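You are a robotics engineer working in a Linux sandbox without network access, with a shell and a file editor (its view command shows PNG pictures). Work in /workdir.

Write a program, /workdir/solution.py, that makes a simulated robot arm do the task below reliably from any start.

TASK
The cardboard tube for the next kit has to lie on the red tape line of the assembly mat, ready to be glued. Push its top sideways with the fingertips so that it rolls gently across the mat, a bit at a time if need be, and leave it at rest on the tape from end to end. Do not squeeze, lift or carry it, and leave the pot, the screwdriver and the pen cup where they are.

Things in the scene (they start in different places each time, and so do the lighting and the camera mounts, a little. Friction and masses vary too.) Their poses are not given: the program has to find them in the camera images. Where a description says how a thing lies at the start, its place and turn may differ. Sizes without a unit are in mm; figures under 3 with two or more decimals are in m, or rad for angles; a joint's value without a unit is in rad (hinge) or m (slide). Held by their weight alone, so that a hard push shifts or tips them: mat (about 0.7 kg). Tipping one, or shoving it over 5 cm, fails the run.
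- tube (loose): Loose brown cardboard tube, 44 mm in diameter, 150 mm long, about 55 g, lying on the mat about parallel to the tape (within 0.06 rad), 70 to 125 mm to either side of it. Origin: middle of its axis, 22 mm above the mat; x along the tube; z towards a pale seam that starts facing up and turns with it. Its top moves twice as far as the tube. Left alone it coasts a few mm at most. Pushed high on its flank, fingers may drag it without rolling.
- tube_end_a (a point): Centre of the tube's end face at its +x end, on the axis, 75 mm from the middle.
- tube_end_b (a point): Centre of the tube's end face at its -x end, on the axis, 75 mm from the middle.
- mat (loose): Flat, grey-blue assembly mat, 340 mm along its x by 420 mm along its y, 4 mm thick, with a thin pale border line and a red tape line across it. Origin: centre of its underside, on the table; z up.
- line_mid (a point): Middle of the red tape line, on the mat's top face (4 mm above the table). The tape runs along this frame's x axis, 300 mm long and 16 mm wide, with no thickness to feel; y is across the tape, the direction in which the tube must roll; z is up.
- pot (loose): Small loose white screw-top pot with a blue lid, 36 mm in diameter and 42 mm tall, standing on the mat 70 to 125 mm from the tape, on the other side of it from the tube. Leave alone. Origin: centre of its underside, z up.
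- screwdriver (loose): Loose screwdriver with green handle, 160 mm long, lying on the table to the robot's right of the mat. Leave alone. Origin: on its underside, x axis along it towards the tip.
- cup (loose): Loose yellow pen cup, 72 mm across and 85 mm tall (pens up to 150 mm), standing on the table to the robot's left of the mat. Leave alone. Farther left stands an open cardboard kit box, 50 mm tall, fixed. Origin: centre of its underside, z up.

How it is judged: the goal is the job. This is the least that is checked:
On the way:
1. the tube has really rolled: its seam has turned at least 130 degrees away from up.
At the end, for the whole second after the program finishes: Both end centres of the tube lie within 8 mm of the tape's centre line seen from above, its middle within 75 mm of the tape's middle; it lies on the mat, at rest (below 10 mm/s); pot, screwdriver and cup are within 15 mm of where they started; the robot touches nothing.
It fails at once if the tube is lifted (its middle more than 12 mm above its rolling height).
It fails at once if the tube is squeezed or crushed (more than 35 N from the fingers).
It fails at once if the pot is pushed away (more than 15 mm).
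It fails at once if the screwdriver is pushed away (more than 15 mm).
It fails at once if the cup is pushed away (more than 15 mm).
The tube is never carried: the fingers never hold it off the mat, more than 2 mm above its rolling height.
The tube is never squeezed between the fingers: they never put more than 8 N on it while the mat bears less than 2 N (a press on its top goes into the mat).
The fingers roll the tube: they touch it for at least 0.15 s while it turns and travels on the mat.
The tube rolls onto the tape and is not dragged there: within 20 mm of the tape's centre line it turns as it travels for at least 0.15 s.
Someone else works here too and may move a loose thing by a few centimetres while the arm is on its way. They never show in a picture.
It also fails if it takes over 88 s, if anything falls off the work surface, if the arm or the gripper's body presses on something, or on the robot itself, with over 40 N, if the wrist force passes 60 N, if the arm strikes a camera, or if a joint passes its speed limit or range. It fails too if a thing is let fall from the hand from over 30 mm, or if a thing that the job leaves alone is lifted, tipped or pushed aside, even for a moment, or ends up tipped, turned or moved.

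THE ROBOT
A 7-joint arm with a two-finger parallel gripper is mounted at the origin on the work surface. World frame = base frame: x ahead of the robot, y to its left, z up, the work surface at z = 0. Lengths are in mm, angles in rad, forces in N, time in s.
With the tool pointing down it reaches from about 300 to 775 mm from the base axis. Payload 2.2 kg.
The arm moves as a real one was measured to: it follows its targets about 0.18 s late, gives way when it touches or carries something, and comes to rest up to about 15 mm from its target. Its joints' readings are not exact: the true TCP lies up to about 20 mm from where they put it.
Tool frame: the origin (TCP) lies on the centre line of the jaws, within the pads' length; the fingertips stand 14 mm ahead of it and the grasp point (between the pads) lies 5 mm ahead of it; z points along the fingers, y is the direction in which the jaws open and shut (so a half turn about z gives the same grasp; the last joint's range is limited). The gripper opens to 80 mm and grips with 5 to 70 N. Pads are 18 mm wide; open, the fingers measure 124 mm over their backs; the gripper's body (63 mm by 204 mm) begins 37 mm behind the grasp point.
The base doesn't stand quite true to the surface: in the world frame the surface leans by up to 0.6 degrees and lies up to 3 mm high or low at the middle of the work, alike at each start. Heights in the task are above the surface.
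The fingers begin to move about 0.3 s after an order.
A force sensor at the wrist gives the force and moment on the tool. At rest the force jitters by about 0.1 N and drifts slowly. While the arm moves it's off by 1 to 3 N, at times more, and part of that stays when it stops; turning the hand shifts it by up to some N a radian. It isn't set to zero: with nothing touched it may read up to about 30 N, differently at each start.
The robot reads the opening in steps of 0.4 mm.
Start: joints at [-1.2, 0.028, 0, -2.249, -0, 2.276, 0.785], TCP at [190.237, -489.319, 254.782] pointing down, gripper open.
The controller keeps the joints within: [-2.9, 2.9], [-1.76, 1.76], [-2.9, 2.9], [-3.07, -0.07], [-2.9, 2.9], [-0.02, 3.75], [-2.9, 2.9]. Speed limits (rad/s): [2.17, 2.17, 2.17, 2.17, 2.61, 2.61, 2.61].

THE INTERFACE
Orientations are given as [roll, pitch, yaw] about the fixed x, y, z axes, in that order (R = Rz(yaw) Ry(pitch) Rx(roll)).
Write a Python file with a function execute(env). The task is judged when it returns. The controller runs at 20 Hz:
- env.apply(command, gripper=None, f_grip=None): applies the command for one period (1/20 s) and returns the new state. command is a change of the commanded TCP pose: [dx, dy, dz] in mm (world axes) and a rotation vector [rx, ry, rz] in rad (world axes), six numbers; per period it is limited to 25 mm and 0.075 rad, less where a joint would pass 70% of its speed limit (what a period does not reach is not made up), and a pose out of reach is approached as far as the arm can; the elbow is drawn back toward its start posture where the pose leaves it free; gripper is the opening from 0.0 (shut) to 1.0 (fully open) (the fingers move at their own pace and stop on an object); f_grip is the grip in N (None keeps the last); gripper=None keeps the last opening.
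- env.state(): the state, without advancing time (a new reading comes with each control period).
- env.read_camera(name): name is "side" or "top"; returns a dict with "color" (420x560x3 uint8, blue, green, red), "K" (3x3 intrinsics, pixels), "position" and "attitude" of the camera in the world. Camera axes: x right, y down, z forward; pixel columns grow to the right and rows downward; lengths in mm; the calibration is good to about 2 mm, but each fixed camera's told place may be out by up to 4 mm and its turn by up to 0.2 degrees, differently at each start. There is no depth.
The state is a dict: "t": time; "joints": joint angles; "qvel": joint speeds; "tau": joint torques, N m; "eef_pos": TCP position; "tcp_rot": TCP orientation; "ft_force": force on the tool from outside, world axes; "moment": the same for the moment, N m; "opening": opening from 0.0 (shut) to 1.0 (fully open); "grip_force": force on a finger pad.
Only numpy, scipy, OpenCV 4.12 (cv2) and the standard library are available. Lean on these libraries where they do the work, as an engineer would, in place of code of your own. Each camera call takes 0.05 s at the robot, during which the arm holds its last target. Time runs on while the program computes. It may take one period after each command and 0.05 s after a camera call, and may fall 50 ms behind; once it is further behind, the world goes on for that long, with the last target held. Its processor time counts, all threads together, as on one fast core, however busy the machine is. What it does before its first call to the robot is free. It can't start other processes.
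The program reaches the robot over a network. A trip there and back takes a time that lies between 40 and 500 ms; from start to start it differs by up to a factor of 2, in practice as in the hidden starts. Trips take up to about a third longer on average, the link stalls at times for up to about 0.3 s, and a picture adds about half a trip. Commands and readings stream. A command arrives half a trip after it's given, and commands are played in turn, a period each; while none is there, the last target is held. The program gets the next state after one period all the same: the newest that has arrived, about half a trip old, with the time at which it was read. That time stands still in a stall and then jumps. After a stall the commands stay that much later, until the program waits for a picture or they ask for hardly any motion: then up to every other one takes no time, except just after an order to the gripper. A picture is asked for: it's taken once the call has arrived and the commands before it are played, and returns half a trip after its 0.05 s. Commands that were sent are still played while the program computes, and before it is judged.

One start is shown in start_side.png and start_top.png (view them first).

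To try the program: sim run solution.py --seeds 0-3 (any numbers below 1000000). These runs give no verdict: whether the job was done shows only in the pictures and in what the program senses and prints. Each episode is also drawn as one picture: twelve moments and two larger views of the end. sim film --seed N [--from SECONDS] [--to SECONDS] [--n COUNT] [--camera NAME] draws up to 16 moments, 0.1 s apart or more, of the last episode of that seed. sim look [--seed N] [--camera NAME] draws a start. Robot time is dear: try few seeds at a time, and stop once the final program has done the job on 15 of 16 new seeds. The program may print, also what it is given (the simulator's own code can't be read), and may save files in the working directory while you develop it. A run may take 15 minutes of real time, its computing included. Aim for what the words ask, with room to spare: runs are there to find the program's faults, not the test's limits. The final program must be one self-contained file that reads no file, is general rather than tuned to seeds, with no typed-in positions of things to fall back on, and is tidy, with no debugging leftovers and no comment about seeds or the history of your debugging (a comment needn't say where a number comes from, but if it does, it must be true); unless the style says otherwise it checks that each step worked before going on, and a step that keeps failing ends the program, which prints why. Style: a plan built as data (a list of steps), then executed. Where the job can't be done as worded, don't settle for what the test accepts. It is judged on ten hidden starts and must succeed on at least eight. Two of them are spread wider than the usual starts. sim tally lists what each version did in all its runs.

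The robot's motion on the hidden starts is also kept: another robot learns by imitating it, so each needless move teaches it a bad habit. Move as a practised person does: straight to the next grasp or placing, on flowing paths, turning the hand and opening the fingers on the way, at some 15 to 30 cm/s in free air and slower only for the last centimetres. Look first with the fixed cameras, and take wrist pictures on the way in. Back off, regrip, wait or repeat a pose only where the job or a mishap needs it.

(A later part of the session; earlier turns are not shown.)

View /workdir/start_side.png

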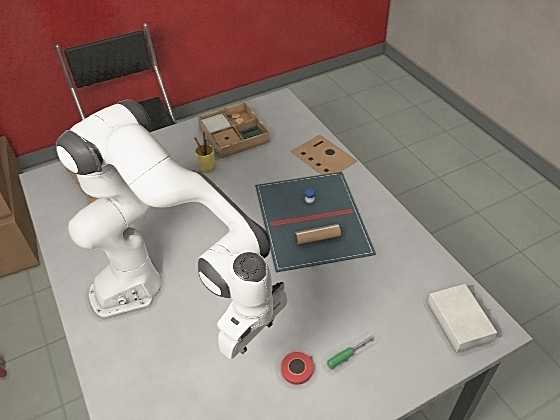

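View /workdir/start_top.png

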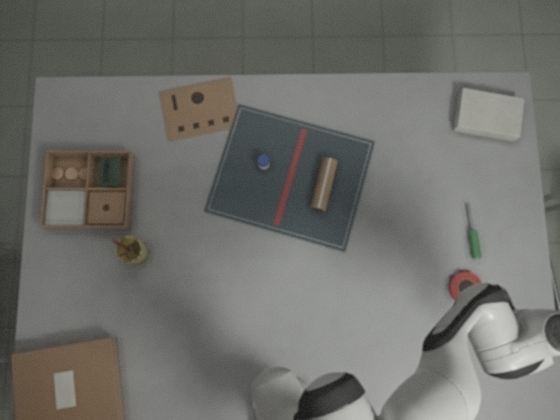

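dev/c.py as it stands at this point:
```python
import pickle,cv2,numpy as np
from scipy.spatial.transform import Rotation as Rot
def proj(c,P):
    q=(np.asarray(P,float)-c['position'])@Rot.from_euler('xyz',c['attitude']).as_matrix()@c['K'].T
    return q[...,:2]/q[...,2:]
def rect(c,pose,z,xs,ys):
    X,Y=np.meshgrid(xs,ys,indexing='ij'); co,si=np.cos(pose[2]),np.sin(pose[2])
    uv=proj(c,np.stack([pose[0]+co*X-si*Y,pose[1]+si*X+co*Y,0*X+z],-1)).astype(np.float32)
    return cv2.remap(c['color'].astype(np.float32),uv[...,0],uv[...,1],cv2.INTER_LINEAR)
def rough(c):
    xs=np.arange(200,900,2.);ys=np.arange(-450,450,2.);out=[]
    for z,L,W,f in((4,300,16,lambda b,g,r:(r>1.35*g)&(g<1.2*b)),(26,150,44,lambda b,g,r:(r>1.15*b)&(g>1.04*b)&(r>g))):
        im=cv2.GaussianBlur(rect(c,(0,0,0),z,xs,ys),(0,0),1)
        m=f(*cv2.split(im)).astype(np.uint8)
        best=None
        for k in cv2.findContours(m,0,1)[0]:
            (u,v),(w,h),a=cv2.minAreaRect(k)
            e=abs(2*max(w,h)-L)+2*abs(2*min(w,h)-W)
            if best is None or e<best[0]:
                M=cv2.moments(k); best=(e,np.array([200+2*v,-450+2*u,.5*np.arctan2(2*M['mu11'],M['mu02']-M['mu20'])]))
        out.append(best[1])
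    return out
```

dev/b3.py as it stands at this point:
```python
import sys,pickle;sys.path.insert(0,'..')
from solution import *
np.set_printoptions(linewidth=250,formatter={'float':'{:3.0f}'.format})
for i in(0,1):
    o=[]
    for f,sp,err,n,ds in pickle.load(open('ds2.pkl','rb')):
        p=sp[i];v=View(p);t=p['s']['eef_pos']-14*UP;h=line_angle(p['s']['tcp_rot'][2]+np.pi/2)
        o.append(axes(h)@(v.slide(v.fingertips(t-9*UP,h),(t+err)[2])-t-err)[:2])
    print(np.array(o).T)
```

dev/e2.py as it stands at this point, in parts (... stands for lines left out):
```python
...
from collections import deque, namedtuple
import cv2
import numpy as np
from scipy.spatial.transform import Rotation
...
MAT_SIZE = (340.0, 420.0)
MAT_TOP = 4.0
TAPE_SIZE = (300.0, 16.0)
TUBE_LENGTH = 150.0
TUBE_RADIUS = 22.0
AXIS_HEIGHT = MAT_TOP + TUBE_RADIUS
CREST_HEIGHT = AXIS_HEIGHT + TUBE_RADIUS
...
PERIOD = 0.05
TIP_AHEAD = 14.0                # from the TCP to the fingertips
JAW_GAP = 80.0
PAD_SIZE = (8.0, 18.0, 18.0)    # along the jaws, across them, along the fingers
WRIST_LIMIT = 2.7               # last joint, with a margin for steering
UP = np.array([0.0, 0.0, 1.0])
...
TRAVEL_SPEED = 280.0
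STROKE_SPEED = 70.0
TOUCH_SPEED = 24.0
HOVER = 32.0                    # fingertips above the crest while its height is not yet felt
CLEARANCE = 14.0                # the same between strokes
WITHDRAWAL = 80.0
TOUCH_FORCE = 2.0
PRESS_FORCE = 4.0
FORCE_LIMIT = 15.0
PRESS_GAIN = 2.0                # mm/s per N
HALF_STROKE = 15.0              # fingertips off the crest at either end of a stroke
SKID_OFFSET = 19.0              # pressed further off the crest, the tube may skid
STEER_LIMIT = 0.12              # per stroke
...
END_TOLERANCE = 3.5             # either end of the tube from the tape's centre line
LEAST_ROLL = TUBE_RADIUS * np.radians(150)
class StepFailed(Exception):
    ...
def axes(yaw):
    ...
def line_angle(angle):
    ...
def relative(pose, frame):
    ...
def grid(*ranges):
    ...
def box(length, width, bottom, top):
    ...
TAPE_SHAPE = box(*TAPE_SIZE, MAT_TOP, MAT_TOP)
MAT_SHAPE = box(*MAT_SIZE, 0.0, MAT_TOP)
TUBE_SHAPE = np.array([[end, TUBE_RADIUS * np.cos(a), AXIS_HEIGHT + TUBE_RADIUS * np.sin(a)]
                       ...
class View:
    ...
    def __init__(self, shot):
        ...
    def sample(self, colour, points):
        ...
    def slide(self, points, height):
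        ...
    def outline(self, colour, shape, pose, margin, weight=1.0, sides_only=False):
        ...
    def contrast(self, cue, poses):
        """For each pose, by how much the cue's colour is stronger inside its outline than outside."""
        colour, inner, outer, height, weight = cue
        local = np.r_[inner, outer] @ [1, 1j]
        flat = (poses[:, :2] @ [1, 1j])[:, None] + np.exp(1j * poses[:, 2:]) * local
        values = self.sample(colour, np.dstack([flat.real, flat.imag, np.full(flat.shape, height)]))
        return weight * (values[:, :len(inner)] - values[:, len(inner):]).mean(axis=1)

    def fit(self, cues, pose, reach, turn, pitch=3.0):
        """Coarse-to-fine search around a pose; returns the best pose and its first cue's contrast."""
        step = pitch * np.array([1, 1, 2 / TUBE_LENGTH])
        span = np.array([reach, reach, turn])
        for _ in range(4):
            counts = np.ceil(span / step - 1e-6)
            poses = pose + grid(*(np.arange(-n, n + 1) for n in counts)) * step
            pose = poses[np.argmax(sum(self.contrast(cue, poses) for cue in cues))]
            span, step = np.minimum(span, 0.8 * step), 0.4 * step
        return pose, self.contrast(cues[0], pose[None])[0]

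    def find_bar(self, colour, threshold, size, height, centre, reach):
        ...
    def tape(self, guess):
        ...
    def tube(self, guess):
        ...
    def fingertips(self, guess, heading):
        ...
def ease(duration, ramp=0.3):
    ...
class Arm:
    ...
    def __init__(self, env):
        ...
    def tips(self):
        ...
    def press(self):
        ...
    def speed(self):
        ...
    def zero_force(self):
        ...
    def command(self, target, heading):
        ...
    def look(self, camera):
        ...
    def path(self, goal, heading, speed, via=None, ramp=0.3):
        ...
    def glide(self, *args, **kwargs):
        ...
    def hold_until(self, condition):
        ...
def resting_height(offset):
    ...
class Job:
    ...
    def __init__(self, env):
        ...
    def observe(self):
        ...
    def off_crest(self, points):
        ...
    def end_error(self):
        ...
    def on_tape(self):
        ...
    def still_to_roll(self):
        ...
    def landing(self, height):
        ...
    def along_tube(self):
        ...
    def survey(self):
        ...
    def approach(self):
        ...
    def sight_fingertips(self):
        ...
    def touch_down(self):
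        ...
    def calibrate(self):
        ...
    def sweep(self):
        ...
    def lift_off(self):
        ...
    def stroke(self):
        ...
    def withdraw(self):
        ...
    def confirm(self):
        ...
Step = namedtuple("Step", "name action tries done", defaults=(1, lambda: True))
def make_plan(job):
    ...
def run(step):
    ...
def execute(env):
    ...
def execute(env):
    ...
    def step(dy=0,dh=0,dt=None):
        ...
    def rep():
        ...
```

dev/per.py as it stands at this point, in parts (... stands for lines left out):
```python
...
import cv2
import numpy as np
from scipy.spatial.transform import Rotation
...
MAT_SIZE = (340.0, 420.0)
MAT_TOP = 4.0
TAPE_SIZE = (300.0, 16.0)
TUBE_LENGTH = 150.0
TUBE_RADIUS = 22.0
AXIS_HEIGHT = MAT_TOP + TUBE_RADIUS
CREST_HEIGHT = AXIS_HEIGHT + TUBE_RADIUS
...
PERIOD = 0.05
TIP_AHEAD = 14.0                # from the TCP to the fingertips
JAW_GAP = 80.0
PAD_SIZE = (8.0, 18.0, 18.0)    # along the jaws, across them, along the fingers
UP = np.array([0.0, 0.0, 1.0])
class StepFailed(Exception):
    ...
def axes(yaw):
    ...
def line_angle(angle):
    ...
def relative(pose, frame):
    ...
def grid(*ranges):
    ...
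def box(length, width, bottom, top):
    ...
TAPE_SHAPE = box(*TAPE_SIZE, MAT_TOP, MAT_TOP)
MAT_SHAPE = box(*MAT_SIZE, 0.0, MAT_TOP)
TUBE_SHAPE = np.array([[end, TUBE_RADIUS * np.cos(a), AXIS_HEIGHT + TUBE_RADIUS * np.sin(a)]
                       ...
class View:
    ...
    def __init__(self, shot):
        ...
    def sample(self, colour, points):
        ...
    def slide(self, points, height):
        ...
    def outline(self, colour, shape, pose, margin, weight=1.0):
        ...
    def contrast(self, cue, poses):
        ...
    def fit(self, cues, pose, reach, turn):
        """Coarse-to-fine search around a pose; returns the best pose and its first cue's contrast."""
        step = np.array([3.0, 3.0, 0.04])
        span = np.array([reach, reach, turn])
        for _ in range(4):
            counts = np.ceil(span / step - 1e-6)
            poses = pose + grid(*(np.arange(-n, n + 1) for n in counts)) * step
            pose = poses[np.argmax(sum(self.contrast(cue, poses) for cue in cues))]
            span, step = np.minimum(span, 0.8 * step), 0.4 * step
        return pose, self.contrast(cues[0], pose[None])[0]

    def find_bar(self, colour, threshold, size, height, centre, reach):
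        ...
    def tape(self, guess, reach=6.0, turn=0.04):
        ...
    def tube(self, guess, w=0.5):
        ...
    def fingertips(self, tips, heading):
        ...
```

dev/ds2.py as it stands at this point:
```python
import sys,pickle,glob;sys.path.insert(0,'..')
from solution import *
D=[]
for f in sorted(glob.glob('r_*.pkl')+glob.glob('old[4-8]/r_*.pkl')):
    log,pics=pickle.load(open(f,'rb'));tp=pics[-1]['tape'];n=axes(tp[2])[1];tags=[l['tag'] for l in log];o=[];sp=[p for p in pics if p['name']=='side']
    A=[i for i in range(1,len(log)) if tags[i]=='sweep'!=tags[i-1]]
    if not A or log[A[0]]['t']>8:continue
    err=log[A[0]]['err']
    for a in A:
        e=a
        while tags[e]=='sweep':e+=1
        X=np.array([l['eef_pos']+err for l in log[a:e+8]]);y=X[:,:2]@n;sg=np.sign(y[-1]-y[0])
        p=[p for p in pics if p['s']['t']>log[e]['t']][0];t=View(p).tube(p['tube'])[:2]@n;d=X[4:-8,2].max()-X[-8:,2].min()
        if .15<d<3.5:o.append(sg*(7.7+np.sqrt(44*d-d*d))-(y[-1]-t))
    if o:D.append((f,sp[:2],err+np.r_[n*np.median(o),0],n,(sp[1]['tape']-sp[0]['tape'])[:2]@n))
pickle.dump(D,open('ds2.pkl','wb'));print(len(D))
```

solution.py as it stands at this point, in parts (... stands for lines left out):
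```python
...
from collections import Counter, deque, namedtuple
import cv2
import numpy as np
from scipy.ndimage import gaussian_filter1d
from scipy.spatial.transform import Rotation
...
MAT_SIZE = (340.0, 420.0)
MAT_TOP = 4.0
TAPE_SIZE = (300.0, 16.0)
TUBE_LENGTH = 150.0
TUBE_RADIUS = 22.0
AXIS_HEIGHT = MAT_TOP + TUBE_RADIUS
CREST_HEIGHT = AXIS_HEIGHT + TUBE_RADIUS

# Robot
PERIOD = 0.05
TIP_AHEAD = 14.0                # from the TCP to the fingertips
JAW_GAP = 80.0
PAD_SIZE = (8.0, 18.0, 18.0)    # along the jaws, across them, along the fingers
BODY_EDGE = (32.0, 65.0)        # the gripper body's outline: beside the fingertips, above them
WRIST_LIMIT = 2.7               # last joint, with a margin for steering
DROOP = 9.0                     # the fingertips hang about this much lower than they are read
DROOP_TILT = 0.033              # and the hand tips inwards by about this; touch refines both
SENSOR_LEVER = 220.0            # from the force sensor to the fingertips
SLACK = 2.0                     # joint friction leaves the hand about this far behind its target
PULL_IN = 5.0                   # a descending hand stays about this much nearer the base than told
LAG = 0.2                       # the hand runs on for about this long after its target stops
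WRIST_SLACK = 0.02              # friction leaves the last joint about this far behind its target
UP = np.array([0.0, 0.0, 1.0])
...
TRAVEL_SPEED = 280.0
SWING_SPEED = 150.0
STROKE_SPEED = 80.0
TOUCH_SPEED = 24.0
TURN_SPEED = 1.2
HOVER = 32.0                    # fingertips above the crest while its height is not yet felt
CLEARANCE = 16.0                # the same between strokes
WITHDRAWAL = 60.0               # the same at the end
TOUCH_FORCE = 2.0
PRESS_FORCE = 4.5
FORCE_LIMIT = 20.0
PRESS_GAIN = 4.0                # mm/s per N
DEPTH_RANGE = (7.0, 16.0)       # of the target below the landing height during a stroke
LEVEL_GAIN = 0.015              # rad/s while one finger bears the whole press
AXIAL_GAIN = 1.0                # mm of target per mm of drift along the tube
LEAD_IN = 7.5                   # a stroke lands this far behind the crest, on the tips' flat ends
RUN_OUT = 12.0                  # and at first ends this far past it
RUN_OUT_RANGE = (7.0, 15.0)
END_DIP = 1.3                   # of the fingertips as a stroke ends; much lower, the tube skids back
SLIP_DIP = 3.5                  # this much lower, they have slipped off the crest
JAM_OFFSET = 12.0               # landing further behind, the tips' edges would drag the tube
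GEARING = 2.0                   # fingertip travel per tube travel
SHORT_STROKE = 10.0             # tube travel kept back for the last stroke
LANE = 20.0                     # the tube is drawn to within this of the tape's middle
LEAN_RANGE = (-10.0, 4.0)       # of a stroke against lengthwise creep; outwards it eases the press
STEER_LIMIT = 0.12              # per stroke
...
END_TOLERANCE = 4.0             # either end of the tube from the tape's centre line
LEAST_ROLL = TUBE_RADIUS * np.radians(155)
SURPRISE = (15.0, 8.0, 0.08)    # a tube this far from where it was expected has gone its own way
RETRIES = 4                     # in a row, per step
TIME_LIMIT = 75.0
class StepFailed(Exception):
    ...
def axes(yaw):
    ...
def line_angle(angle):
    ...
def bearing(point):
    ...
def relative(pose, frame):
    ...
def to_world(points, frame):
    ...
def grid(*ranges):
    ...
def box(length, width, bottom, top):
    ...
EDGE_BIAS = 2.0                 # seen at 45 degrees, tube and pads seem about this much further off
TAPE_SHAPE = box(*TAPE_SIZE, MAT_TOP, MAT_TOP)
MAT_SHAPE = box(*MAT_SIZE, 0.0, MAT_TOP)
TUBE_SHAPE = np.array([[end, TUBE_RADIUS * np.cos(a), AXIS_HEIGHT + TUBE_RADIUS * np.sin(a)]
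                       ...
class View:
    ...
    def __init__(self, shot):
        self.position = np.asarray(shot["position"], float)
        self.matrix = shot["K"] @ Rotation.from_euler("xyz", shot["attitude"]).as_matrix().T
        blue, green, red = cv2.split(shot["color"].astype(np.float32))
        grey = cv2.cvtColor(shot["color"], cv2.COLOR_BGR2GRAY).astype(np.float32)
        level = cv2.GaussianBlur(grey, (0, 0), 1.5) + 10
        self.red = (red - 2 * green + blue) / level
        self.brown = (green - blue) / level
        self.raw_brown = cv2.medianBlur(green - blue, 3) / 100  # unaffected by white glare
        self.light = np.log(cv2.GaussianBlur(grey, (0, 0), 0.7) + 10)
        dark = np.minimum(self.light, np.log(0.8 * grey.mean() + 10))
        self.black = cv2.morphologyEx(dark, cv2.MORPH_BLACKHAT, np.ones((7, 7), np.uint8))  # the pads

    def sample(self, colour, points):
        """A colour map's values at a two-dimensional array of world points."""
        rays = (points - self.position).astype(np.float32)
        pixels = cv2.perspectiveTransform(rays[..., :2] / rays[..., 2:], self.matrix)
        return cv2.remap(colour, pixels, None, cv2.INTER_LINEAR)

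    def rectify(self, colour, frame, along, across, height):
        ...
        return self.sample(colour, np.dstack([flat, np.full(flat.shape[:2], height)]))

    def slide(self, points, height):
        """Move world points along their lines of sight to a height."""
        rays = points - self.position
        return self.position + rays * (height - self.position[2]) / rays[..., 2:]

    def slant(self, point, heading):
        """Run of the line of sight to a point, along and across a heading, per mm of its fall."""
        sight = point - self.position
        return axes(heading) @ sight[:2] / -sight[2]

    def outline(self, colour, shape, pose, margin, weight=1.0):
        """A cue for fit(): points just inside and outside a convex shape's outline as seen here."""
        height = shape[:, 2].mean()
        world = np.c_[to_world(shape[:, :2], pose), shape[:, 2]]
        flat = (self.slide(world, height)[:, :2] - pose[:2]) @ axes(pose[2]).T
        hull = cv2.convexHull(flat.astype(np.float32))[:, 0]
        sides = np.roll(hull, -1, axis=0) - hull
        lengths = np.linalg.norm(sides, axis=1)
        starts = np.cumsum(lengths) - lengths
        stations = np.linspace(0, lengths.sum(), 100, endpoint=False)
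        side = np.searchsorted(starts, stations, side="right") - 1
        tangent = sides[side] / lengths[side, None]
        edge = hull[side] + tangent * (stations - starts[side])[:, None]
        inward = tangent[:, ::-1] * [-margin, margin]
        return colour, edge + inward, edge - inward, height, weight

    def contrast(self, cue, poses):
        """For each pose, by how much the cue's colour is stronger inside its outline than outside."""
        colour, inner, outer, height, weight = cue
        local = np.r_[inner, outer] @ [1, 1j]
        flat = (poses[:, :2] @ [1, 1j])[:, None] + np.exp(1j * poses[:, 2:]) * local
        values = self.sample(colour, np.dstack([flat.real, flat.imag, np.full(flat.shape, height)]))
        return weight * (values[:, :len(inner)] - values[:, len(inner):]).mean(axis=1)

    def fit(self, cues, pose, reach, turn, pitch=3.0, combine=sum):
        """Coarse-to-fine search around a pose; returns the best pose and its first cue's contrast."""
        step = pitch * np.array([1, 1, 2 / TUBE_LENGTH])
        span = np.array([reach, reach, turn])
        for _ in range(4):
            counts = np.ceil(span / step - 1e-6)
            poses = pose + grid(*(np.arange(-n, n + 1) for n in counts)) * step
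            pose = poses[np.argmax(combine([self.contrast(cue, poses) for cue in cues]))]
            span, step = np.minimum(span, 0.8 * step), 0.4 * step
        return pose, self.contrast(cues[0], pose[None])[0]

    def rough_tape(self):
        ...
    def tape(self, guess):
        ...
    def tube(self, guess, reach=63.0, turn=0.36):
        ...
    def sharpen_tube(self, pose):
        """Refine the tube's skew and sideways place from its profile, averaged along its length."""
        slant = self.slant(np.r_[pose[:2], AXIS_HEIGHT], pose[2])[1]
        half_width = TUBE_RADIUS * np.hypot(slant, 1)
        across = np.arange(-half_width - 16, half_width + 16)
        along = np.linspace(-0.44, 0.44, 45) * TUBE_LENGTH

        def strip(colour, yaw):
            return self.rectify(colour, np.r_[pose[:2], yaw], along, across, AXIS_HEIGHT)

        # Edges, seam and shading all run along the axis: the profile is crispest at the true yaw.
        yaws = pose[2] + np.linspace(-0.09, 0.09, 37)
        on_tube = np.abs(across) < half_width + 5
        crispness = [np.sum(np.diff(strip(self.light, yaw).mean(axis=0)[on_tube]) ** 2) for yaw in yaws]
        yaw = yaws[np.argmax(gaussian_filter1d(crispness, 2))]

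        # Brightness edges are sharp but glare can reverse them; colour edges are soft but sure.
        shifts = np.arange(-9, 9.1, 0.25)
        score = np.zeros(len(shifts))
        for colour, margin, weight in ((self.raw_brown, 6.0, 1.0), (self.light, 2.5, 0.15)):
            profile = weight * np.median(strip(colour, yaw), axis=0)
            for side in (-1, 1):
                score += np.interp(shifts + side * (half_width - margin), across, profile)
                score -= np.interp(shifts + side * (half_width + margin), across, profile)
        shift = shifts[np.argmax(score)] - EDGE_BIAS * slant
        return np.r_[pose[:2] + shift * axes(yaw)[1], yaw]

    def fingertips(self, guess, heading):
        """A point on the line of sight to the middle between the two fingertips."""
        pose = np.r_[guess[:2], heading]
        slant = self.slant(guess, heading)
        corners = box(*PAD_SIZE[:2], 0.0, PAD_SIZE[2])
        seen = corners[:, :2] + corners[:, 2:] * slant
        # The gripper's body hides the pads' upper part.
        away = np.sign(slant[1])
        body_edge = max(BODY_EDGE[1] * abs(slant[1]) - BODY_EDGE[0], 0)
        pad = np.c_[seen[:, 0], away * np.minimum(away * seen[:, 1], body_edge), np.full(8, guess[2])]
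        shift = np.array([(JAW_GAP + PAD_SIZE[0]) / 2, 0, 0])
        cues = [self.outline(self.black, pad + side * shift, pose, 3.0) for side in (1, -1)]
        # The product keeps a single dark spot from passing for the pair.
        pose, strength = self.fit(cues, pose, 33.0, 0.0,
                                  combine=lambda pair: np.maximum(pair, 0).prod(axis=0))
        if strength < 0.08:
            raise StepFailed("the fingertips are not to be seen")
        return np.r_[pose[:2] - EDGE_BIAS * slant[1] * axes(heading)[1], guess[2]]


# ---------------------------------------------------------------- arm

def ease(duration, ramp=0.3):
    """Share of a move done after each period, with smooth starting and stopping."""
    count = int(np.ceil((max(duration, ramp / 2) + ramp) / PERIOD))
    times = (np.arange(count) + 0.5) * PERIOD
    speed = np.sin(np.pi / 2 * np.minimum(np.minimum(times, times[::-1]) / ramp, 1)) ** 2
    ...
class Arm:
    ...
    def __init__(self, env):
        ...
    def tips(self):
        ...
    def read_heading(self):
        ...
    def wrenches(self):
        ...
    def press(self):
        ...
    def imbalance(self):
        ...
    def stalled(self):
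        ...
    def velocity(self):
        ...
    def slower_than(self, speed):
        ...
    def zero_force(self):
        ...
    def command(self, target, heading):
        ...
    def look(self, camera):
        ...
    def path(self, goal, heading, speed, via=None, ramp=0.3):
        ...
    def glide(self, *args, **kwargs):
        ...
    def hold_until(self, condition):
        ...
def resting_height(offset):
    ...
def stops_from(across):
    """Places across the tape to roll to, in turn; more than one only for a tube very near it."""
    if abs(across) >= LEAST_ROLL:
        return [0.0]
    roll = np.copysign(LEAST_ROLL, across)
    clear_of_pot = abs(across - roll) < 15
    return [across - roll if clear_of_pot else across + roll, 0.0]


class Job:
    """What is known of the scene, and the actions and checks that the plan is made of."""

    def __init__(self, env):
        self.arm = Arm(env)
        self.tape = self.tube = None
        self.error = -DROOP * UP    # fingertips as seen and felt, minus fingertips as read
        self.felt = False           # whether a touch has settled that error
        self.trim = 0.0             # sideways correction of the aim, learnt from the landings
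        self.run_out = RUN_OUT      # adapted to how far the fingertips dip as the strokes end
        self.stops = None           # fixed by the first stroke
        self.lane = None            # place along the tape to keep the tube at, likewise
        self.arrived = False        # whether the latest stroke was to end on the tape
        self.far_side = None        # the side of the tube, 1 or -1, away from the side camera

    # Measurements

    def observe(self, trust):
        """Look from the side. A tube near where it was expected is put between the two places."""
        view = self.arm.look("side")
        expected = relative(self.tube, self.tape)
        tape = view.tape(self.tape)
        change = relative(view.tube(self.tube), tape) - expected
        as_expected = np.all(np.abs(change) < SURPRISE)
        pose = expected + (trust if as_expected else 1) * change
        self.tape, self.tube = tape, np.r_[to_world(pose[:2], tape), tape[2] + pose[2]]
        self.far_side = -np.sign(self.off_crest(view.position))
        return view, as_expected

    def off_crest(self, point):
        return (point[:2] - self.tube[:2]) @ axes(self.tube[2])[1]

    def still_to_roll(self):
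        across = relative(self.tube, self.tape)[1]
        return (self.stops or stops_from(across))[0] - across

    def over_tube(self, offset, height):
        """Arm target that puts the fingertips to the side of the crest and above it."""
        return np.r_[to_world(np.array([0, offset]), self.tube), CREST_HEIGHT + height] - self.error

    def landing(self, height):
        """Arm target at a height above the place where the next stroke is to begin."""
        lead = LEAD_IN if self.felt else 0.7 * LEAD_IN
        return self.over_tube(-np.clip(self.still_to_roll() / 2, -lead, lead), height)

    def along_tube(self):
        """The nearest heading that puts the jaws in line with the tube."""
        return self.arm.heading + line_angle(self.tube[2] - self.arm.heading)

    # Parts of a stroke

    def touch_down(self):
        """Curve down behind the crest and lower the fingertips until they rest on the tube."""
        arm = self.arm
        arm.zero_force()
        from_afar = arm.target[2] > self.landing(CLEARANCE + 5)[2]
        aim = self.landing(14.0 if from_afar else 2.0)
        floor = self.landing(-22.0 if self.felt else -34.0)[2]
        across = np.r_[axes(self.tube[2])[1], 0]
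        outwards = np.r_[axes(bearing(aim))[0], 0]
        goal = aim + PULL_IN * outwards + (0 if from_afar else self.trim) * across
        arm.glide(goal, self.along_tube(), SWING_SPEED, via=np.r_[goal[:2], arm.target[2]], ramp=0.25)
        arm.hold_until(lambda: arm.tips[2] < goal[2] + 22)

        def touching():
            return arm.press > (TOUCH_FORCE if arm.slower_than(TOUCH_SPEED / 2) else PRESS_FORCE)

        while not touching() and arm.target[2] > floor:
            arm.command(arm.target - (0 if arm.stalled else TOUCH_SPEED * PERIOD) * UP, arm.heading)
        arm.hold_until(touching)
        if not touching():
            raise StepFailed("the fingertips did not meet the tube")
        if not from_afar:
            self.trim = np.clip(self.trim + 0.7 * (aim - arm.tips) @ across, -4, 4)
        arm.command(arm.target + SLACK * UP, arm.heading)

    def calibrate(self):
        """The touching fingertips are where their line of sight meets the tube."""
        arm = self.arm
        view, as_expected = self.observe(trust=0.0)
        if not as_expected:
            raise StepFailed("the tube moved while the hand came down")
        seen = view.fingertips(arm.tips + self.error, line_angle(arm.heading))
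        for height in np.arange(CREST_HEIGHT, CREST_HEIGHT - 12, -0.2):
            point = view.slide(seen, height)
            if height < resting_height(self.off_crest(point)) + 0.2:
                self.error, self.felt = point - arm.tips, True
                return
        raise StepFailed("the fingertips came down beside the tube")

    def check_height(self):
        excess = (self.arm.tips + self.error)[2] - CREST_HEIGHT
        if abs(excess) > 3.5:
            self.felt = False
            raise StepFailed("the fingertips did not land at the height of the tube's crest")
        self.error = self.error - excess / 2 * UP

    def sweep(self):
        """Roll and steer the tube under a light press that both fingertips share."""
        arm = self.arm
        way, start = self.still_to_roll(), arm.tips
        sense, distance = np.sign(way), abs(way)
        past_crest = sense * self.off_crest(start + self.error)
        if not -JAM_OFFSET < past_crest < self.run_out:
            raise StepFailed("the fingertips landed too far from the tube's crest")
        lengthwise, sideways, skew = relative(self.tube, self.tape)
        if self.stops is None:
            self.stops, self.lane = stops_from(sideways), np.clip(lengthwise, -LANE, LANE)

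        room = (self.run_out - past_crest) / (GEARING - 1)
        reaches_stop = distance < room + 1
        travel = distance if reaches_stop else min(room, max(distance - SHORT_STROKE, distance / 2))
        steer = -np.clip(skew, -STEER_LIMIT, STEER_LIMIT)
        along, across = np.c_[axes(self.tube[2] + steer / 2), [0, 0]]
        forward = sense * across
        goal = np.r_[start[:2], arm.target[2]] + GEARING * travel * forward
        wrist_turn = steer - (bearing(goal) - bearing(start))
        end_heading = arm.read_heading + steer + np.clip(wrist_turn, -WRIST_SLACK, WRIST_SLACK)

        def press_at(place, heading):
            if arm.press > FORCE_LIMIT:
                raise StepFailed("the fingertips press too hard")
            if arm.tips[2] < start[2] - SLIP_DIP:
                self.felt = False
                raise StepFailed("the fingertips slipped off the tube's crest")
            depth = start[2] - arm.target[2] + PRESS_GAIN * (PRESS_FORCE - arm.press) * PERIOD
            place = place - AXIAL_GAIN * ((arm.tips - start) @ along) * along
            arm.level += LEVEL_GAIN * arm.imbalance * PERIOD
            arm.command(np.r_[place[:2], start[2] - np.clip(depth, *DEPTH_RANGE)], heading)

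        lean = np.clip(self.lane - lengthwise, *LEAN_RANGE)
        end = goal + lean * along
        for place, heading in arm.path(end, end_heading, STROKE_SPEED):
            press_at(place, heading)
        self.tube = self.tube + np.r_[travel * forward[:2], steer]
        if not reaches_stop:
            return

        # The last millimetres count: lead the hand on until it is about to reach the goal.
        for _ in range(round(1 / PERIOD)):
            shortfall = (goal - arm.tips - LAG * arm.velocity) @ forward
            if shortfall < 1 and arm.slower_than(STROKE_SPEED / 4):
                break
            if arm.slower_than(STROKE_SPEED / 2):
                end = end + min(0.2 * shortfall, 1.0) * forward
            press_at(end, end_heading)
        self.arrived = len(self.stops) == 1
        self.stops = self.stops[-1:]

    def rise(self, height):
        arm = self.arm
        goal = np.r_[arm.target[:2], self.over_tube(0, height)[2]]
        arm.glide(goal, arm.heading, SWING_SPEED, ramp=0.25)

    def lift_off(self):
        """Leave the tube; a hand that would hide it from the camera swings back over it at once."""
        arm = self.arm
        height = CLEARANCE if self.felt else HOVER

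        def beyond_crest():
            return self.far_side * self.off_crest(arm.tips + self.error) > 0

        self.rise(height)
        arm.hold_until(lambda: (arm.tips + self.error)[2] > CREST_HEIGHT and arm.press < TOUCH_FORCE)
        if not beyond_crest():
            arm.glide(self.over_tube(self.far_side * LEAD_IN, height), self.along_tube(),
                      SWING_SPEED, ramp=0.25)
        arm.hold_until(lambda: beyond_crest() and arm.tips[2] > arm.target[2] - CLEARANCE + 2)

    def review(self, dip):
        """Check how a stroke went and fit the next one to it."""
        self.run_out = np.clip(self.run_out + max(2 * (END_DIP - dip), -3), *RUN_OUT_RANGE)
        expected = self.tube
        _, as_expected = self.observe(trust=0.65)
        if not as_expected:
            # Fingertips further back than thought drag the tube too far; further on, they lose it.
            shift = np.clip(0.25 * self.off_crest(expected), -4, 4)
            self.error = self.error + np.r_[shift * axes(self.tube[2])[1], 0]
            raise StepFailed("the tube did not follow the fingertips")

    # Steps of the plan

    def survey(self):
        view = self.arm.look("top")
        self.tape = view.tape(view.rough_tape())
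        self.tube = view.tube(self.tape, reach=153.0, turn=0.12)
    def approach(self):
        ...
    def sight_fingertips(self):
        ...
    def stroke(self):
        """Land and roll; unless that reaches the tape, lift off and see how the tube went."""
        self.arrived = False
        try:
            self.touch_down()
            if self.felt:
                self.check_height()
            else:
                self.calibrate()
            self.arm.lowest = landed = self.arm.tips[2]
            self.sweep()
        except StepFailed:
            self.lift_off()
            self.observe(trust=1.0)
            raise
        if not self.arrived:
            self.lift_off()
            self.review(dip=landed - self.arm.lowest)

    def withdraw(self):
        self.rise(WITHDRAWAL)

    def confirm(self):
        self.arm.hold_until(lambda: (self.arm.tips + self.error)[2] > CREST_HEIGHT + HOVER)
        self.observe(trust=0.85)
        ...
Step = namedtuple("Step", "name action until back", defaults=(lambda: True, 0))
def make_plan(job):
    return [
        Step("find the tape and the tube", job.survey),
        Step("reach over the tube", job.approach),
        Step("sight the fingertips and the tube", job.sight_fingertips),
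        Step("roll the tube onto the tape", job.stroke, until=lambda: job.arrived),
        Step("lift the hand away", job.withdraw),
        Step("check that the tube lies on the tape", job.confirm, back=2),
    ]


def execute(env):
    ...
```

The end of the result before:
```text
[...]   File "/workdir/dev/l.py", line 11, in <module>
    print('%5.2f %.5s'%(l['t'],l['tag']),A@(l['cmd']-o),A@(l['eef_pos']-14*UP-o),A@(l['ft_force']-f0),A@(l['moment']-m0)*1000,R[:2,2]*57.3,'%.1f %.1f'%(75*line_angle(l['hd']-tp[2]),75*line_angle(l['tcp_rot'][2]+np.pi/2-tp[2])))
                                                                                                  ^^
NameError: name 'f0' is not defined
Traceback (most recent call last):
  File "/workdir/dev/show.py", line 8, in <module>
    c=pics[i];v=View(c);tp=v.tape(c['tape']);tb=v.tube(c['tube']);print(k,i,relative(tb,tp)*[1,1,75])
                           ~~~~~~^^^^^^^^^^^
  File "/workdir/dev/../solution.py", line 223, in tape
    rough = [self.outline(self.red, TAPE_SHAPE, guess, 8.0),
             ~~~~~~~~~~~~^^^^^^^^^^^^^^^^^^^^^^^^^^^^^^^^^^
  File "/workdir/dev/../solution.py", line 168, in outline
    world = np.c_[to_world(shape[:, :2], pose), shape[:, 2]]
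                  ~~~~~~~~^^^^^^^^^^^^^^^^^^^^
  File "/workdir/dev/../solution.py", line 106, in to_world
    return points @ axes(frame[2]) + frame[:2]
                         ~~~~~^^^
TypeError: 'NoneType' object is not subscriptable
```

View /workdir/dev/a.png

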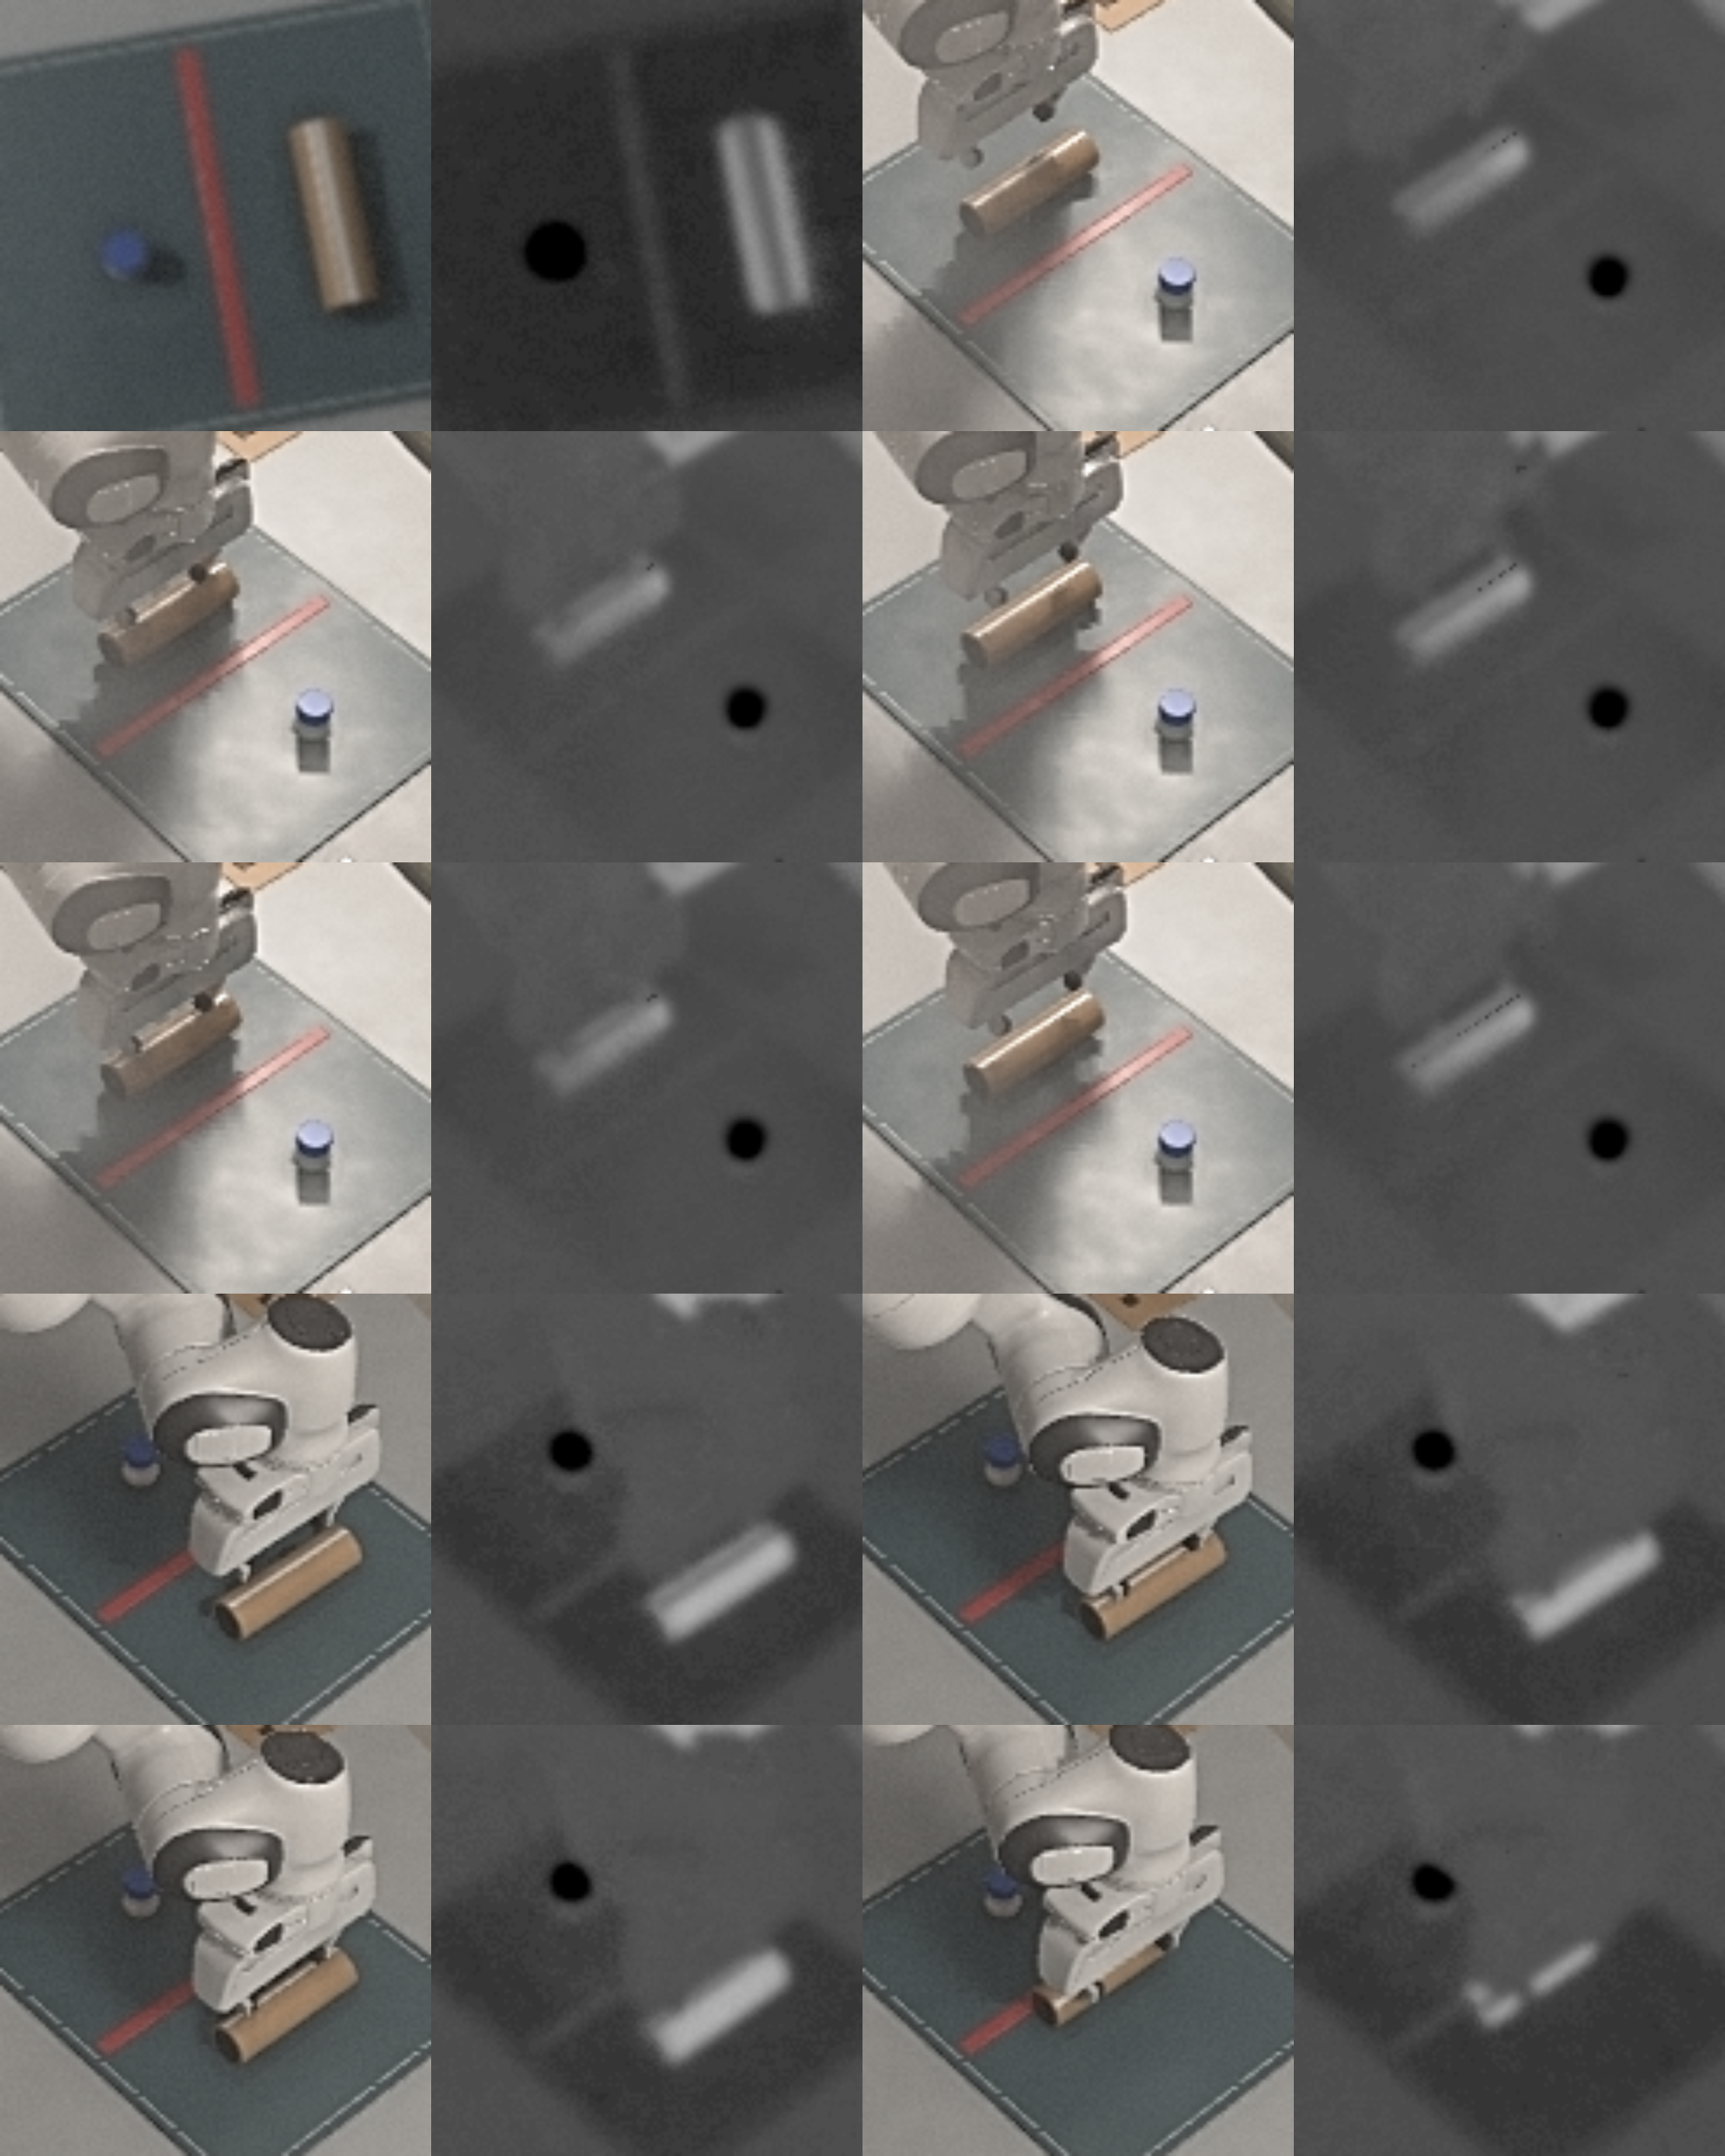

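```bash
cd /workdir/dev; cat > b6.py <<'E'
import sys,pickle,glob;sys.path.insert(0,'..')
from solution import *
from c import proj
T=[]
for f,i,e in(('r_560_-26.pkl',1,[0,0,-9]),('r_560_-26.pkl',2,[-5,-2,-9]),('r_560_-26.pkl',3,[-5,-2,-9]),('old10/r_589_-96.pkl',1,[0,0,-9])):
    log,pics=pickle.load(open(f,'rb'));p=pics[i];v=View(p);g=p['s']['eef_pos']-14*UP+e;h=line_angle(p['s']['tcp_rot'][2]+np.pi/2);q=v.fingertips(g,h);print(q-g)
    u,w=proj(p,g).astype(int);sl=np.s_[w-22:w+22,u-36:u+36];R=[]
    for im in(p['color'][sl],cv2.cvtColor(np.clip(v.black[sl]*300,0,255).astype(np.uint8),8)):
        im=cv2.resize(im,None,fx=10,fy=10,interpolation=0)
        for s in(1,-1):cv2.circle(im,tuple(map(int,(proj(p,q+np.r_[axes(h)[0]*44*s,9])-[u-36,w-22]+.5)*10)),4,(0,255,0),-1)
        R.append(im)
    T.append(np.hstack(R))
cv2.imwrite('a.png',np.vstack(T))
E
python3 b6.py
```

View /workdir/dev/a.png

```text
[-4.11707406  0.25843534  0.        ]
[ -5.87489389 -17.17899902   0.        ]
[-0.22288292  0.88513147  0.        ]
[-21.77725675  13.59933982   0.        ]
```

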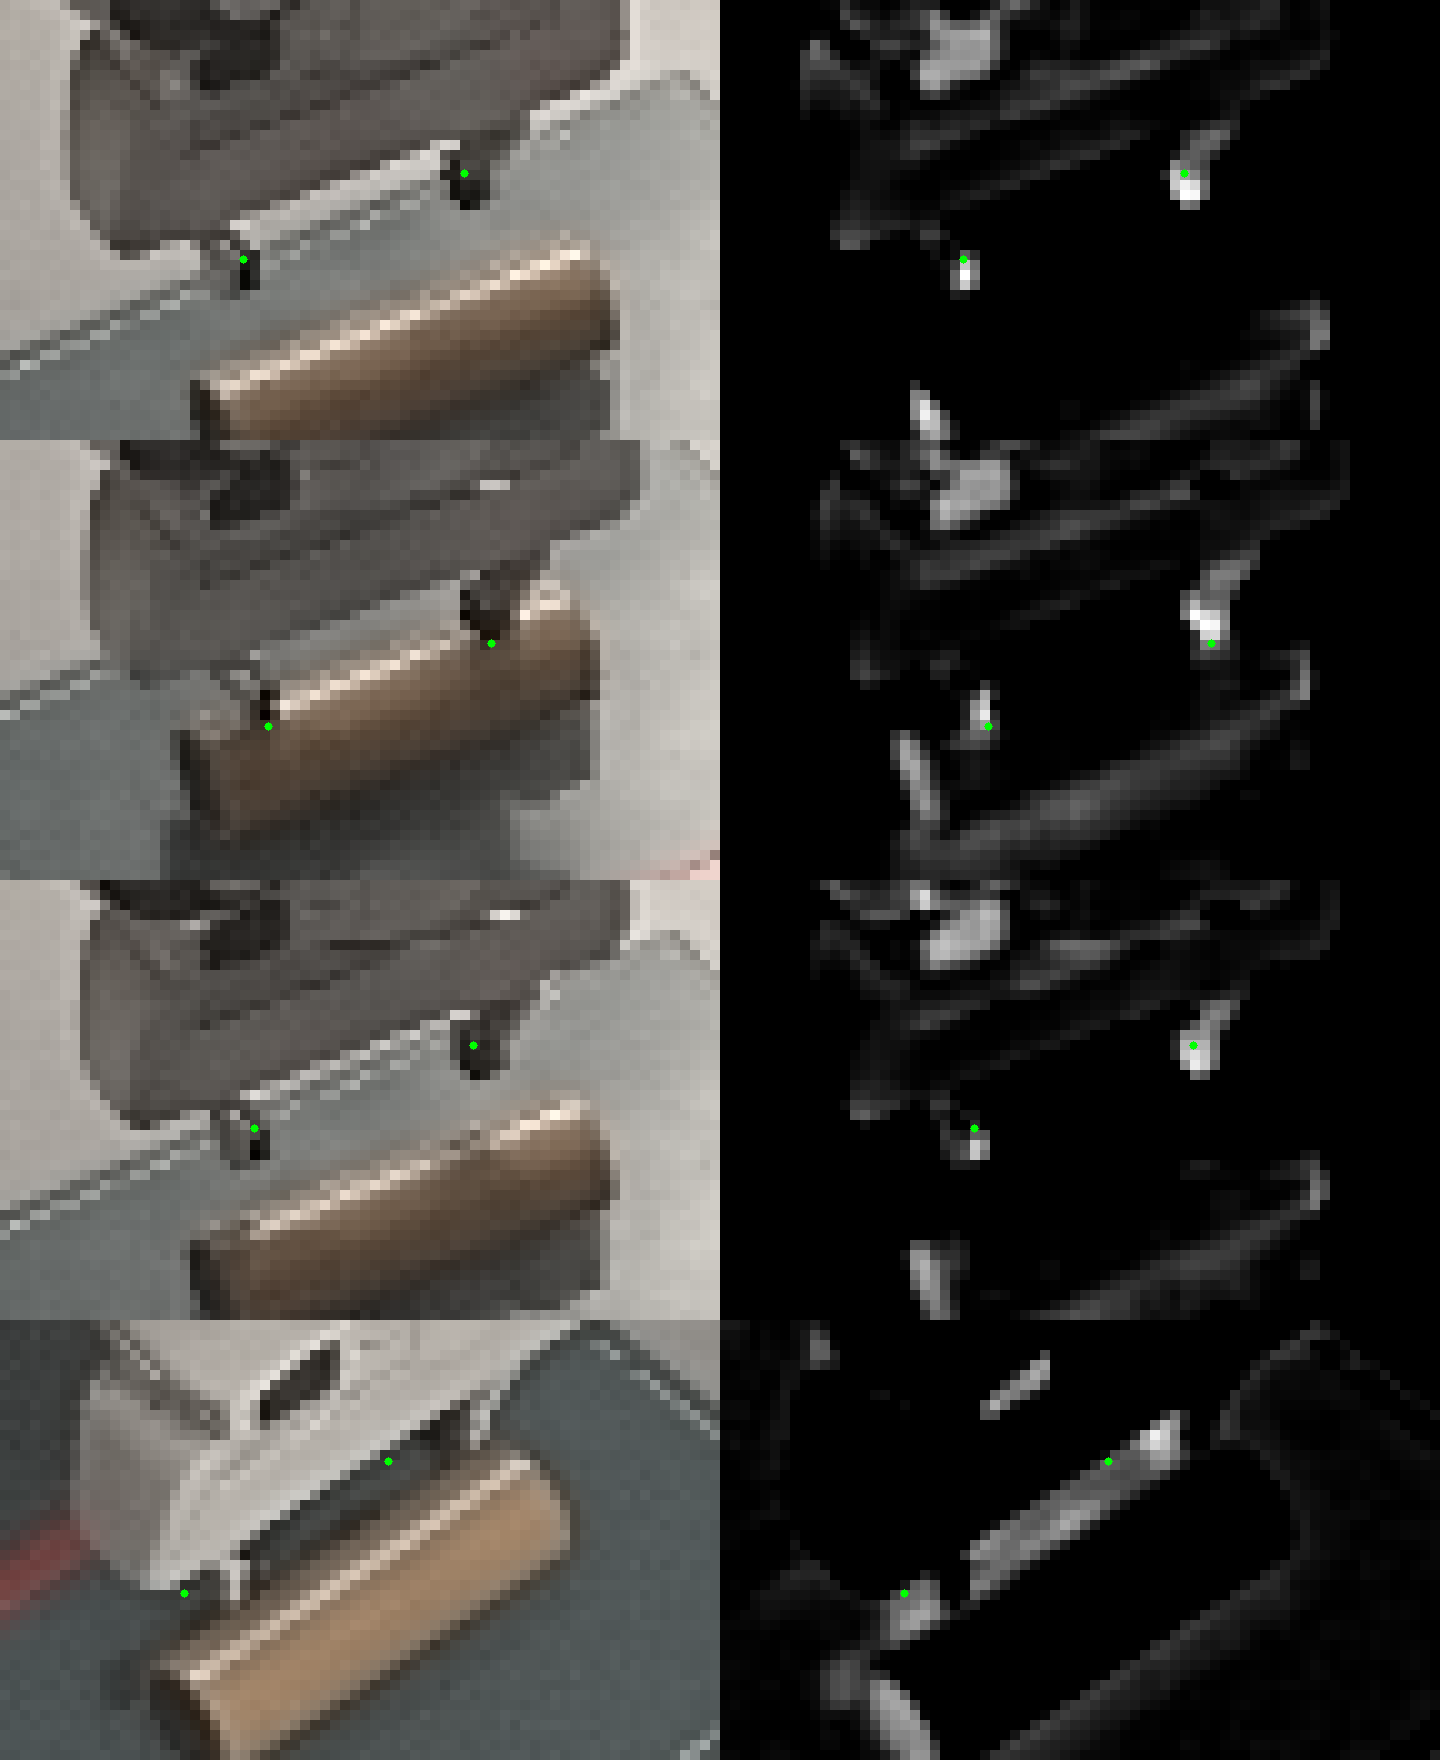

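```bash
cd /workdir; python3 - <<'E'
s=open('solution.py').read()
def rep(a,b):
    global s
    assert s.count(a)==1,a
    s=s.replace(a,b)
def block(a,b,new):
    global s
    i=s.index(a);s=s[:i]+new+s[s.index(b,i):]
rep("turn, pitch=3.0, combine=sum):","turn, pitch=3.0):")
rep("np.argmax(combine([self.contrast(cue, poses) for cue in cues]))","np.argmax(sum(self.contrast(cue, poses) for cue in cues))")
block("        dark = np.minimum","\n    def sample","        self.shade = np.minimum(self.light, np.log(0.8 * grey.mean() + 10))  # highlights cut off\n")
block("BODY_EDGE = ","WRIST_LIMIT = ","")
block("    def fingertips(","# ---------------------------------------------------------------- arm",'''    def fingertips(self, guess, heading, spread=25.0):
        """A point on the line of sight to the middle between the fingertips, about a spread from a guess.

        The lower ends of the two black pads are the mark: the gripper's body may hide the rest.
        """
        frame, reach, half_gap = np.r_[guess[:2], heading], 36, round((JAW_GAP + PAD_SIZE[0]) / 2)
        along = np.arange(-reach - half_gap - 20, reach + half_gap + 21)
        across = np.arange(-reach - 20, reach + 21)
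        patch = self.rectify(self.shade, frame, along, across, guess[2])
        spots = cv2.morphologyEx(patch, cv2.MORPH_BLACKHAT, np.ones((27, 1), np.uint8))
        spots = cv2.blur(spots, (7, 7))
        shifts = grid(np.arange(-reach, reach + 1), np.arange(-reach, reach + 1))

        def pad_end(place):
            rows, columns = (shifts + [place, 0] - [along[0], across[0]]).T
            inside = (spots[rows, columns - 5 * away] + spots[rows, columns]) / 2
            return np.maximum(inside - spots[rows, columns - 13 * away], 0)

        away = int(np.sign(self.slant(guess, heading)))
        match = np.sqrt(pad_end(half_gap) * pad_end(-half_gap))
        best = np.argmax(match * np.exp(-np.sum(shifts ** 2, axis=1) / (2 * spread ** 2)))
        if match[best] < 0.05:
            raise StepFailed("the fingertips are not to be seen")
        self.m = match[best]
        return np.r_[to_world(shifts[best], frame), guess[2]]


''')
block("    def slant(","    def outline(",'''    def slant(self, point, heading):
        """Run of the line of sight to a point, across a heading, per mm of its fall."""
        sight = point - self.position
        return axes(heading)[1] @ sight[:2] / -sight[2]

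''')
rep("pose[2])[1]\n        half_width","pose[2])\n        half_width")
rep("PAD_SIZE = (8.0, 18.0, 18.0)    # along the jaws, across them, along the fingers","PAD_SIZE = (8.0, 18.0)          # along the jaws, across them")
rep("seen = view.fingertips(arm.tips + self.error, line_angle(arm.heading))","seen = view.fingertips(arm.tips + self.error, line_angle(arm.heading), spread=10.0)")
block("        expected = self.tube\n","    # Steps of the plan",'''        _, as_expected = self.observe(trust=0.65)
        if not as_expected:
            raise StepFailed("the tube did not follow the fingertips")

''')
block("            self.sweep()\n","    def withdraw",'''            self.sweep()
            if not self.arrived:
                self.lift_off()
                self.review(dip=landed - self.arm.lowest)
        except StepFailed:
            # After a mishap the fingertips are sighted and felt afresh, and land nearer the crest.
            self.felt, self.lead_in = False, max(self.lead_in - 1.5, LEAD_IN / 2)
            self.lift_off()
            raise

''')
rep("            self.felt = False\n            raise StepFailed(\"the fingertips did not land","            raise StepFailed(\"the fingertips did not land")
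rep("                self.felt = False\n","")
rep("lead = LEAD_IN if self.felt else 0.7 * LEAD_IN","lead = self.lead_in if self.felt else 0.7 * self.lead_in")
rep("        self.run_out = RUN_OUT  ","        self.lead_in = LEAD_IN\n        self.run_out = RUN_OUT  ")
rep("until=lambda: job.arrived)","until=lambda: job.arrived, back=1)")
open('solution.py','w').write(s)
E
cd dev; sed -i "s/old\[4-8\]/old[4-9]/; s/glob.glob('r_\*.pkl')+/glob.glob('r_*.pkl')+glob.glob('old10\/r_*.pkl')+/; s/if not A or/if not A or '560_-26' in f or/" ds2.py; python3 ds2.py; cat > b3.py <<'E'
import sys,pickle;sys.path.insert(0,'..')
from solution import *
np.set_printoptions(linewidth=250,formatter={'float':'{:3.0f}'.format})
D=pickle.load(open('ds2.pkl','rb'));D.append(('',pickle.load(open('r_560_-26.pkl','rb'))[1][1:3],np.array([-5,-2,-8.]),0,0))
for i,spd,G in((0,25,lambda e:[-9*UP,e+[18,18,0],e+[-18,-18,0],e+[-18,18,0],e+[18,-18,0]]),(1,10,lambda e:[e,e+[8,8,0],e-[8,8,0]])):
    o=[];w=[]
    for f,sp,err,n,ds in D:
        p=sp[i];v=View(p);t=p['s']['eef_pos']-14*UP;h=line_angle(p['s']['tcp_rot'][2]+np.pi/2)
        E=[np.r_[axes(h)@(v.slide(v.fingertips(t+g,h,spd),(t+err)[2])-t-err)[:2],v.m*100] for g in G(err)]
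        o.append(np.r_[E[0],abs(np.array(E)[:,:2]).max()])
    o=np.array(o);print(o.T,'%.2f %.2f'%(o[:,1].mean(),o[:,1].std()))
E
python3 b3.py
```

```text
46
[[  1   3   1   3   0   3   4   3  -1   4   0   0   8   5   2   8  -0  10   5   3   8  -1  -0   3   1   4   3   6   3   2  -1   1   1   5   2   6   9   2   2   5   2   3   5   5   1   1   2]
 [ -6   3   4  -0   5   4  -1   1   8   8   5   6   5   3   4   5   4   7   5   7  17  -9   5   5   2   1  -0   3   3   5  -8  -2   5   2   3   2  12   5   3  -3   2   5  -0   4   3  -2   3]
 [  6  12  36  27  22  27  12  49  67  59  41  59  45  44  44  59  30  50  73  88  19  17  30  88  49  40  45  48  53  63   5   9  41  42  46  13  41  76  42  14  81  19  43  44 104  13  57]
 [ 11   5   5   4  33   5  12   5   9  11   6   7  10   7   5  10   5  10   6   7  18   9   6   5  13   5   8   8   5   6  11   5  21  10  17  10  15   7   5  12   3  14   7   7   5   3   4]] 2.95 4.36
[[  3   2   1   2   0   1   2   2   0   1   0   1   2   3   1   3  -0   3   2   1   2   3  -0   1   0   3   3   3   1   1   5   2   0   3   1   3   1   1   1   4   1   2   3   1   1   2  -0]
 [ -5   2   2   1   2   2   1   1   2   2   2   3  -1  -0   1   1   2   1   1   5   5   2   3   3   1  -1  -0   1   1   2  -0   1   2   3   3  -0   0   3   0   1   1   3  -1   1   1  -0  -1]
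 [  6  18  39  45  54  31  35  51  72  77  47  68  41  42  46  56  39  80  68  82  26  51  39  83  60  41  29  70  48  73  31  38  67  48  81  47  36  81  43  22  81  53  52  78  88  38  45]
 [ 11   5   3   5   4   5   5   5   5   4   4   6   6   6   3   7   4   6   5   8   7   7   5   6   3   6   9   5   4   3   6   3   5   6   4   7  11   6   3   9   3   6   5   4   3   5   4]] 1.26 1.64
```

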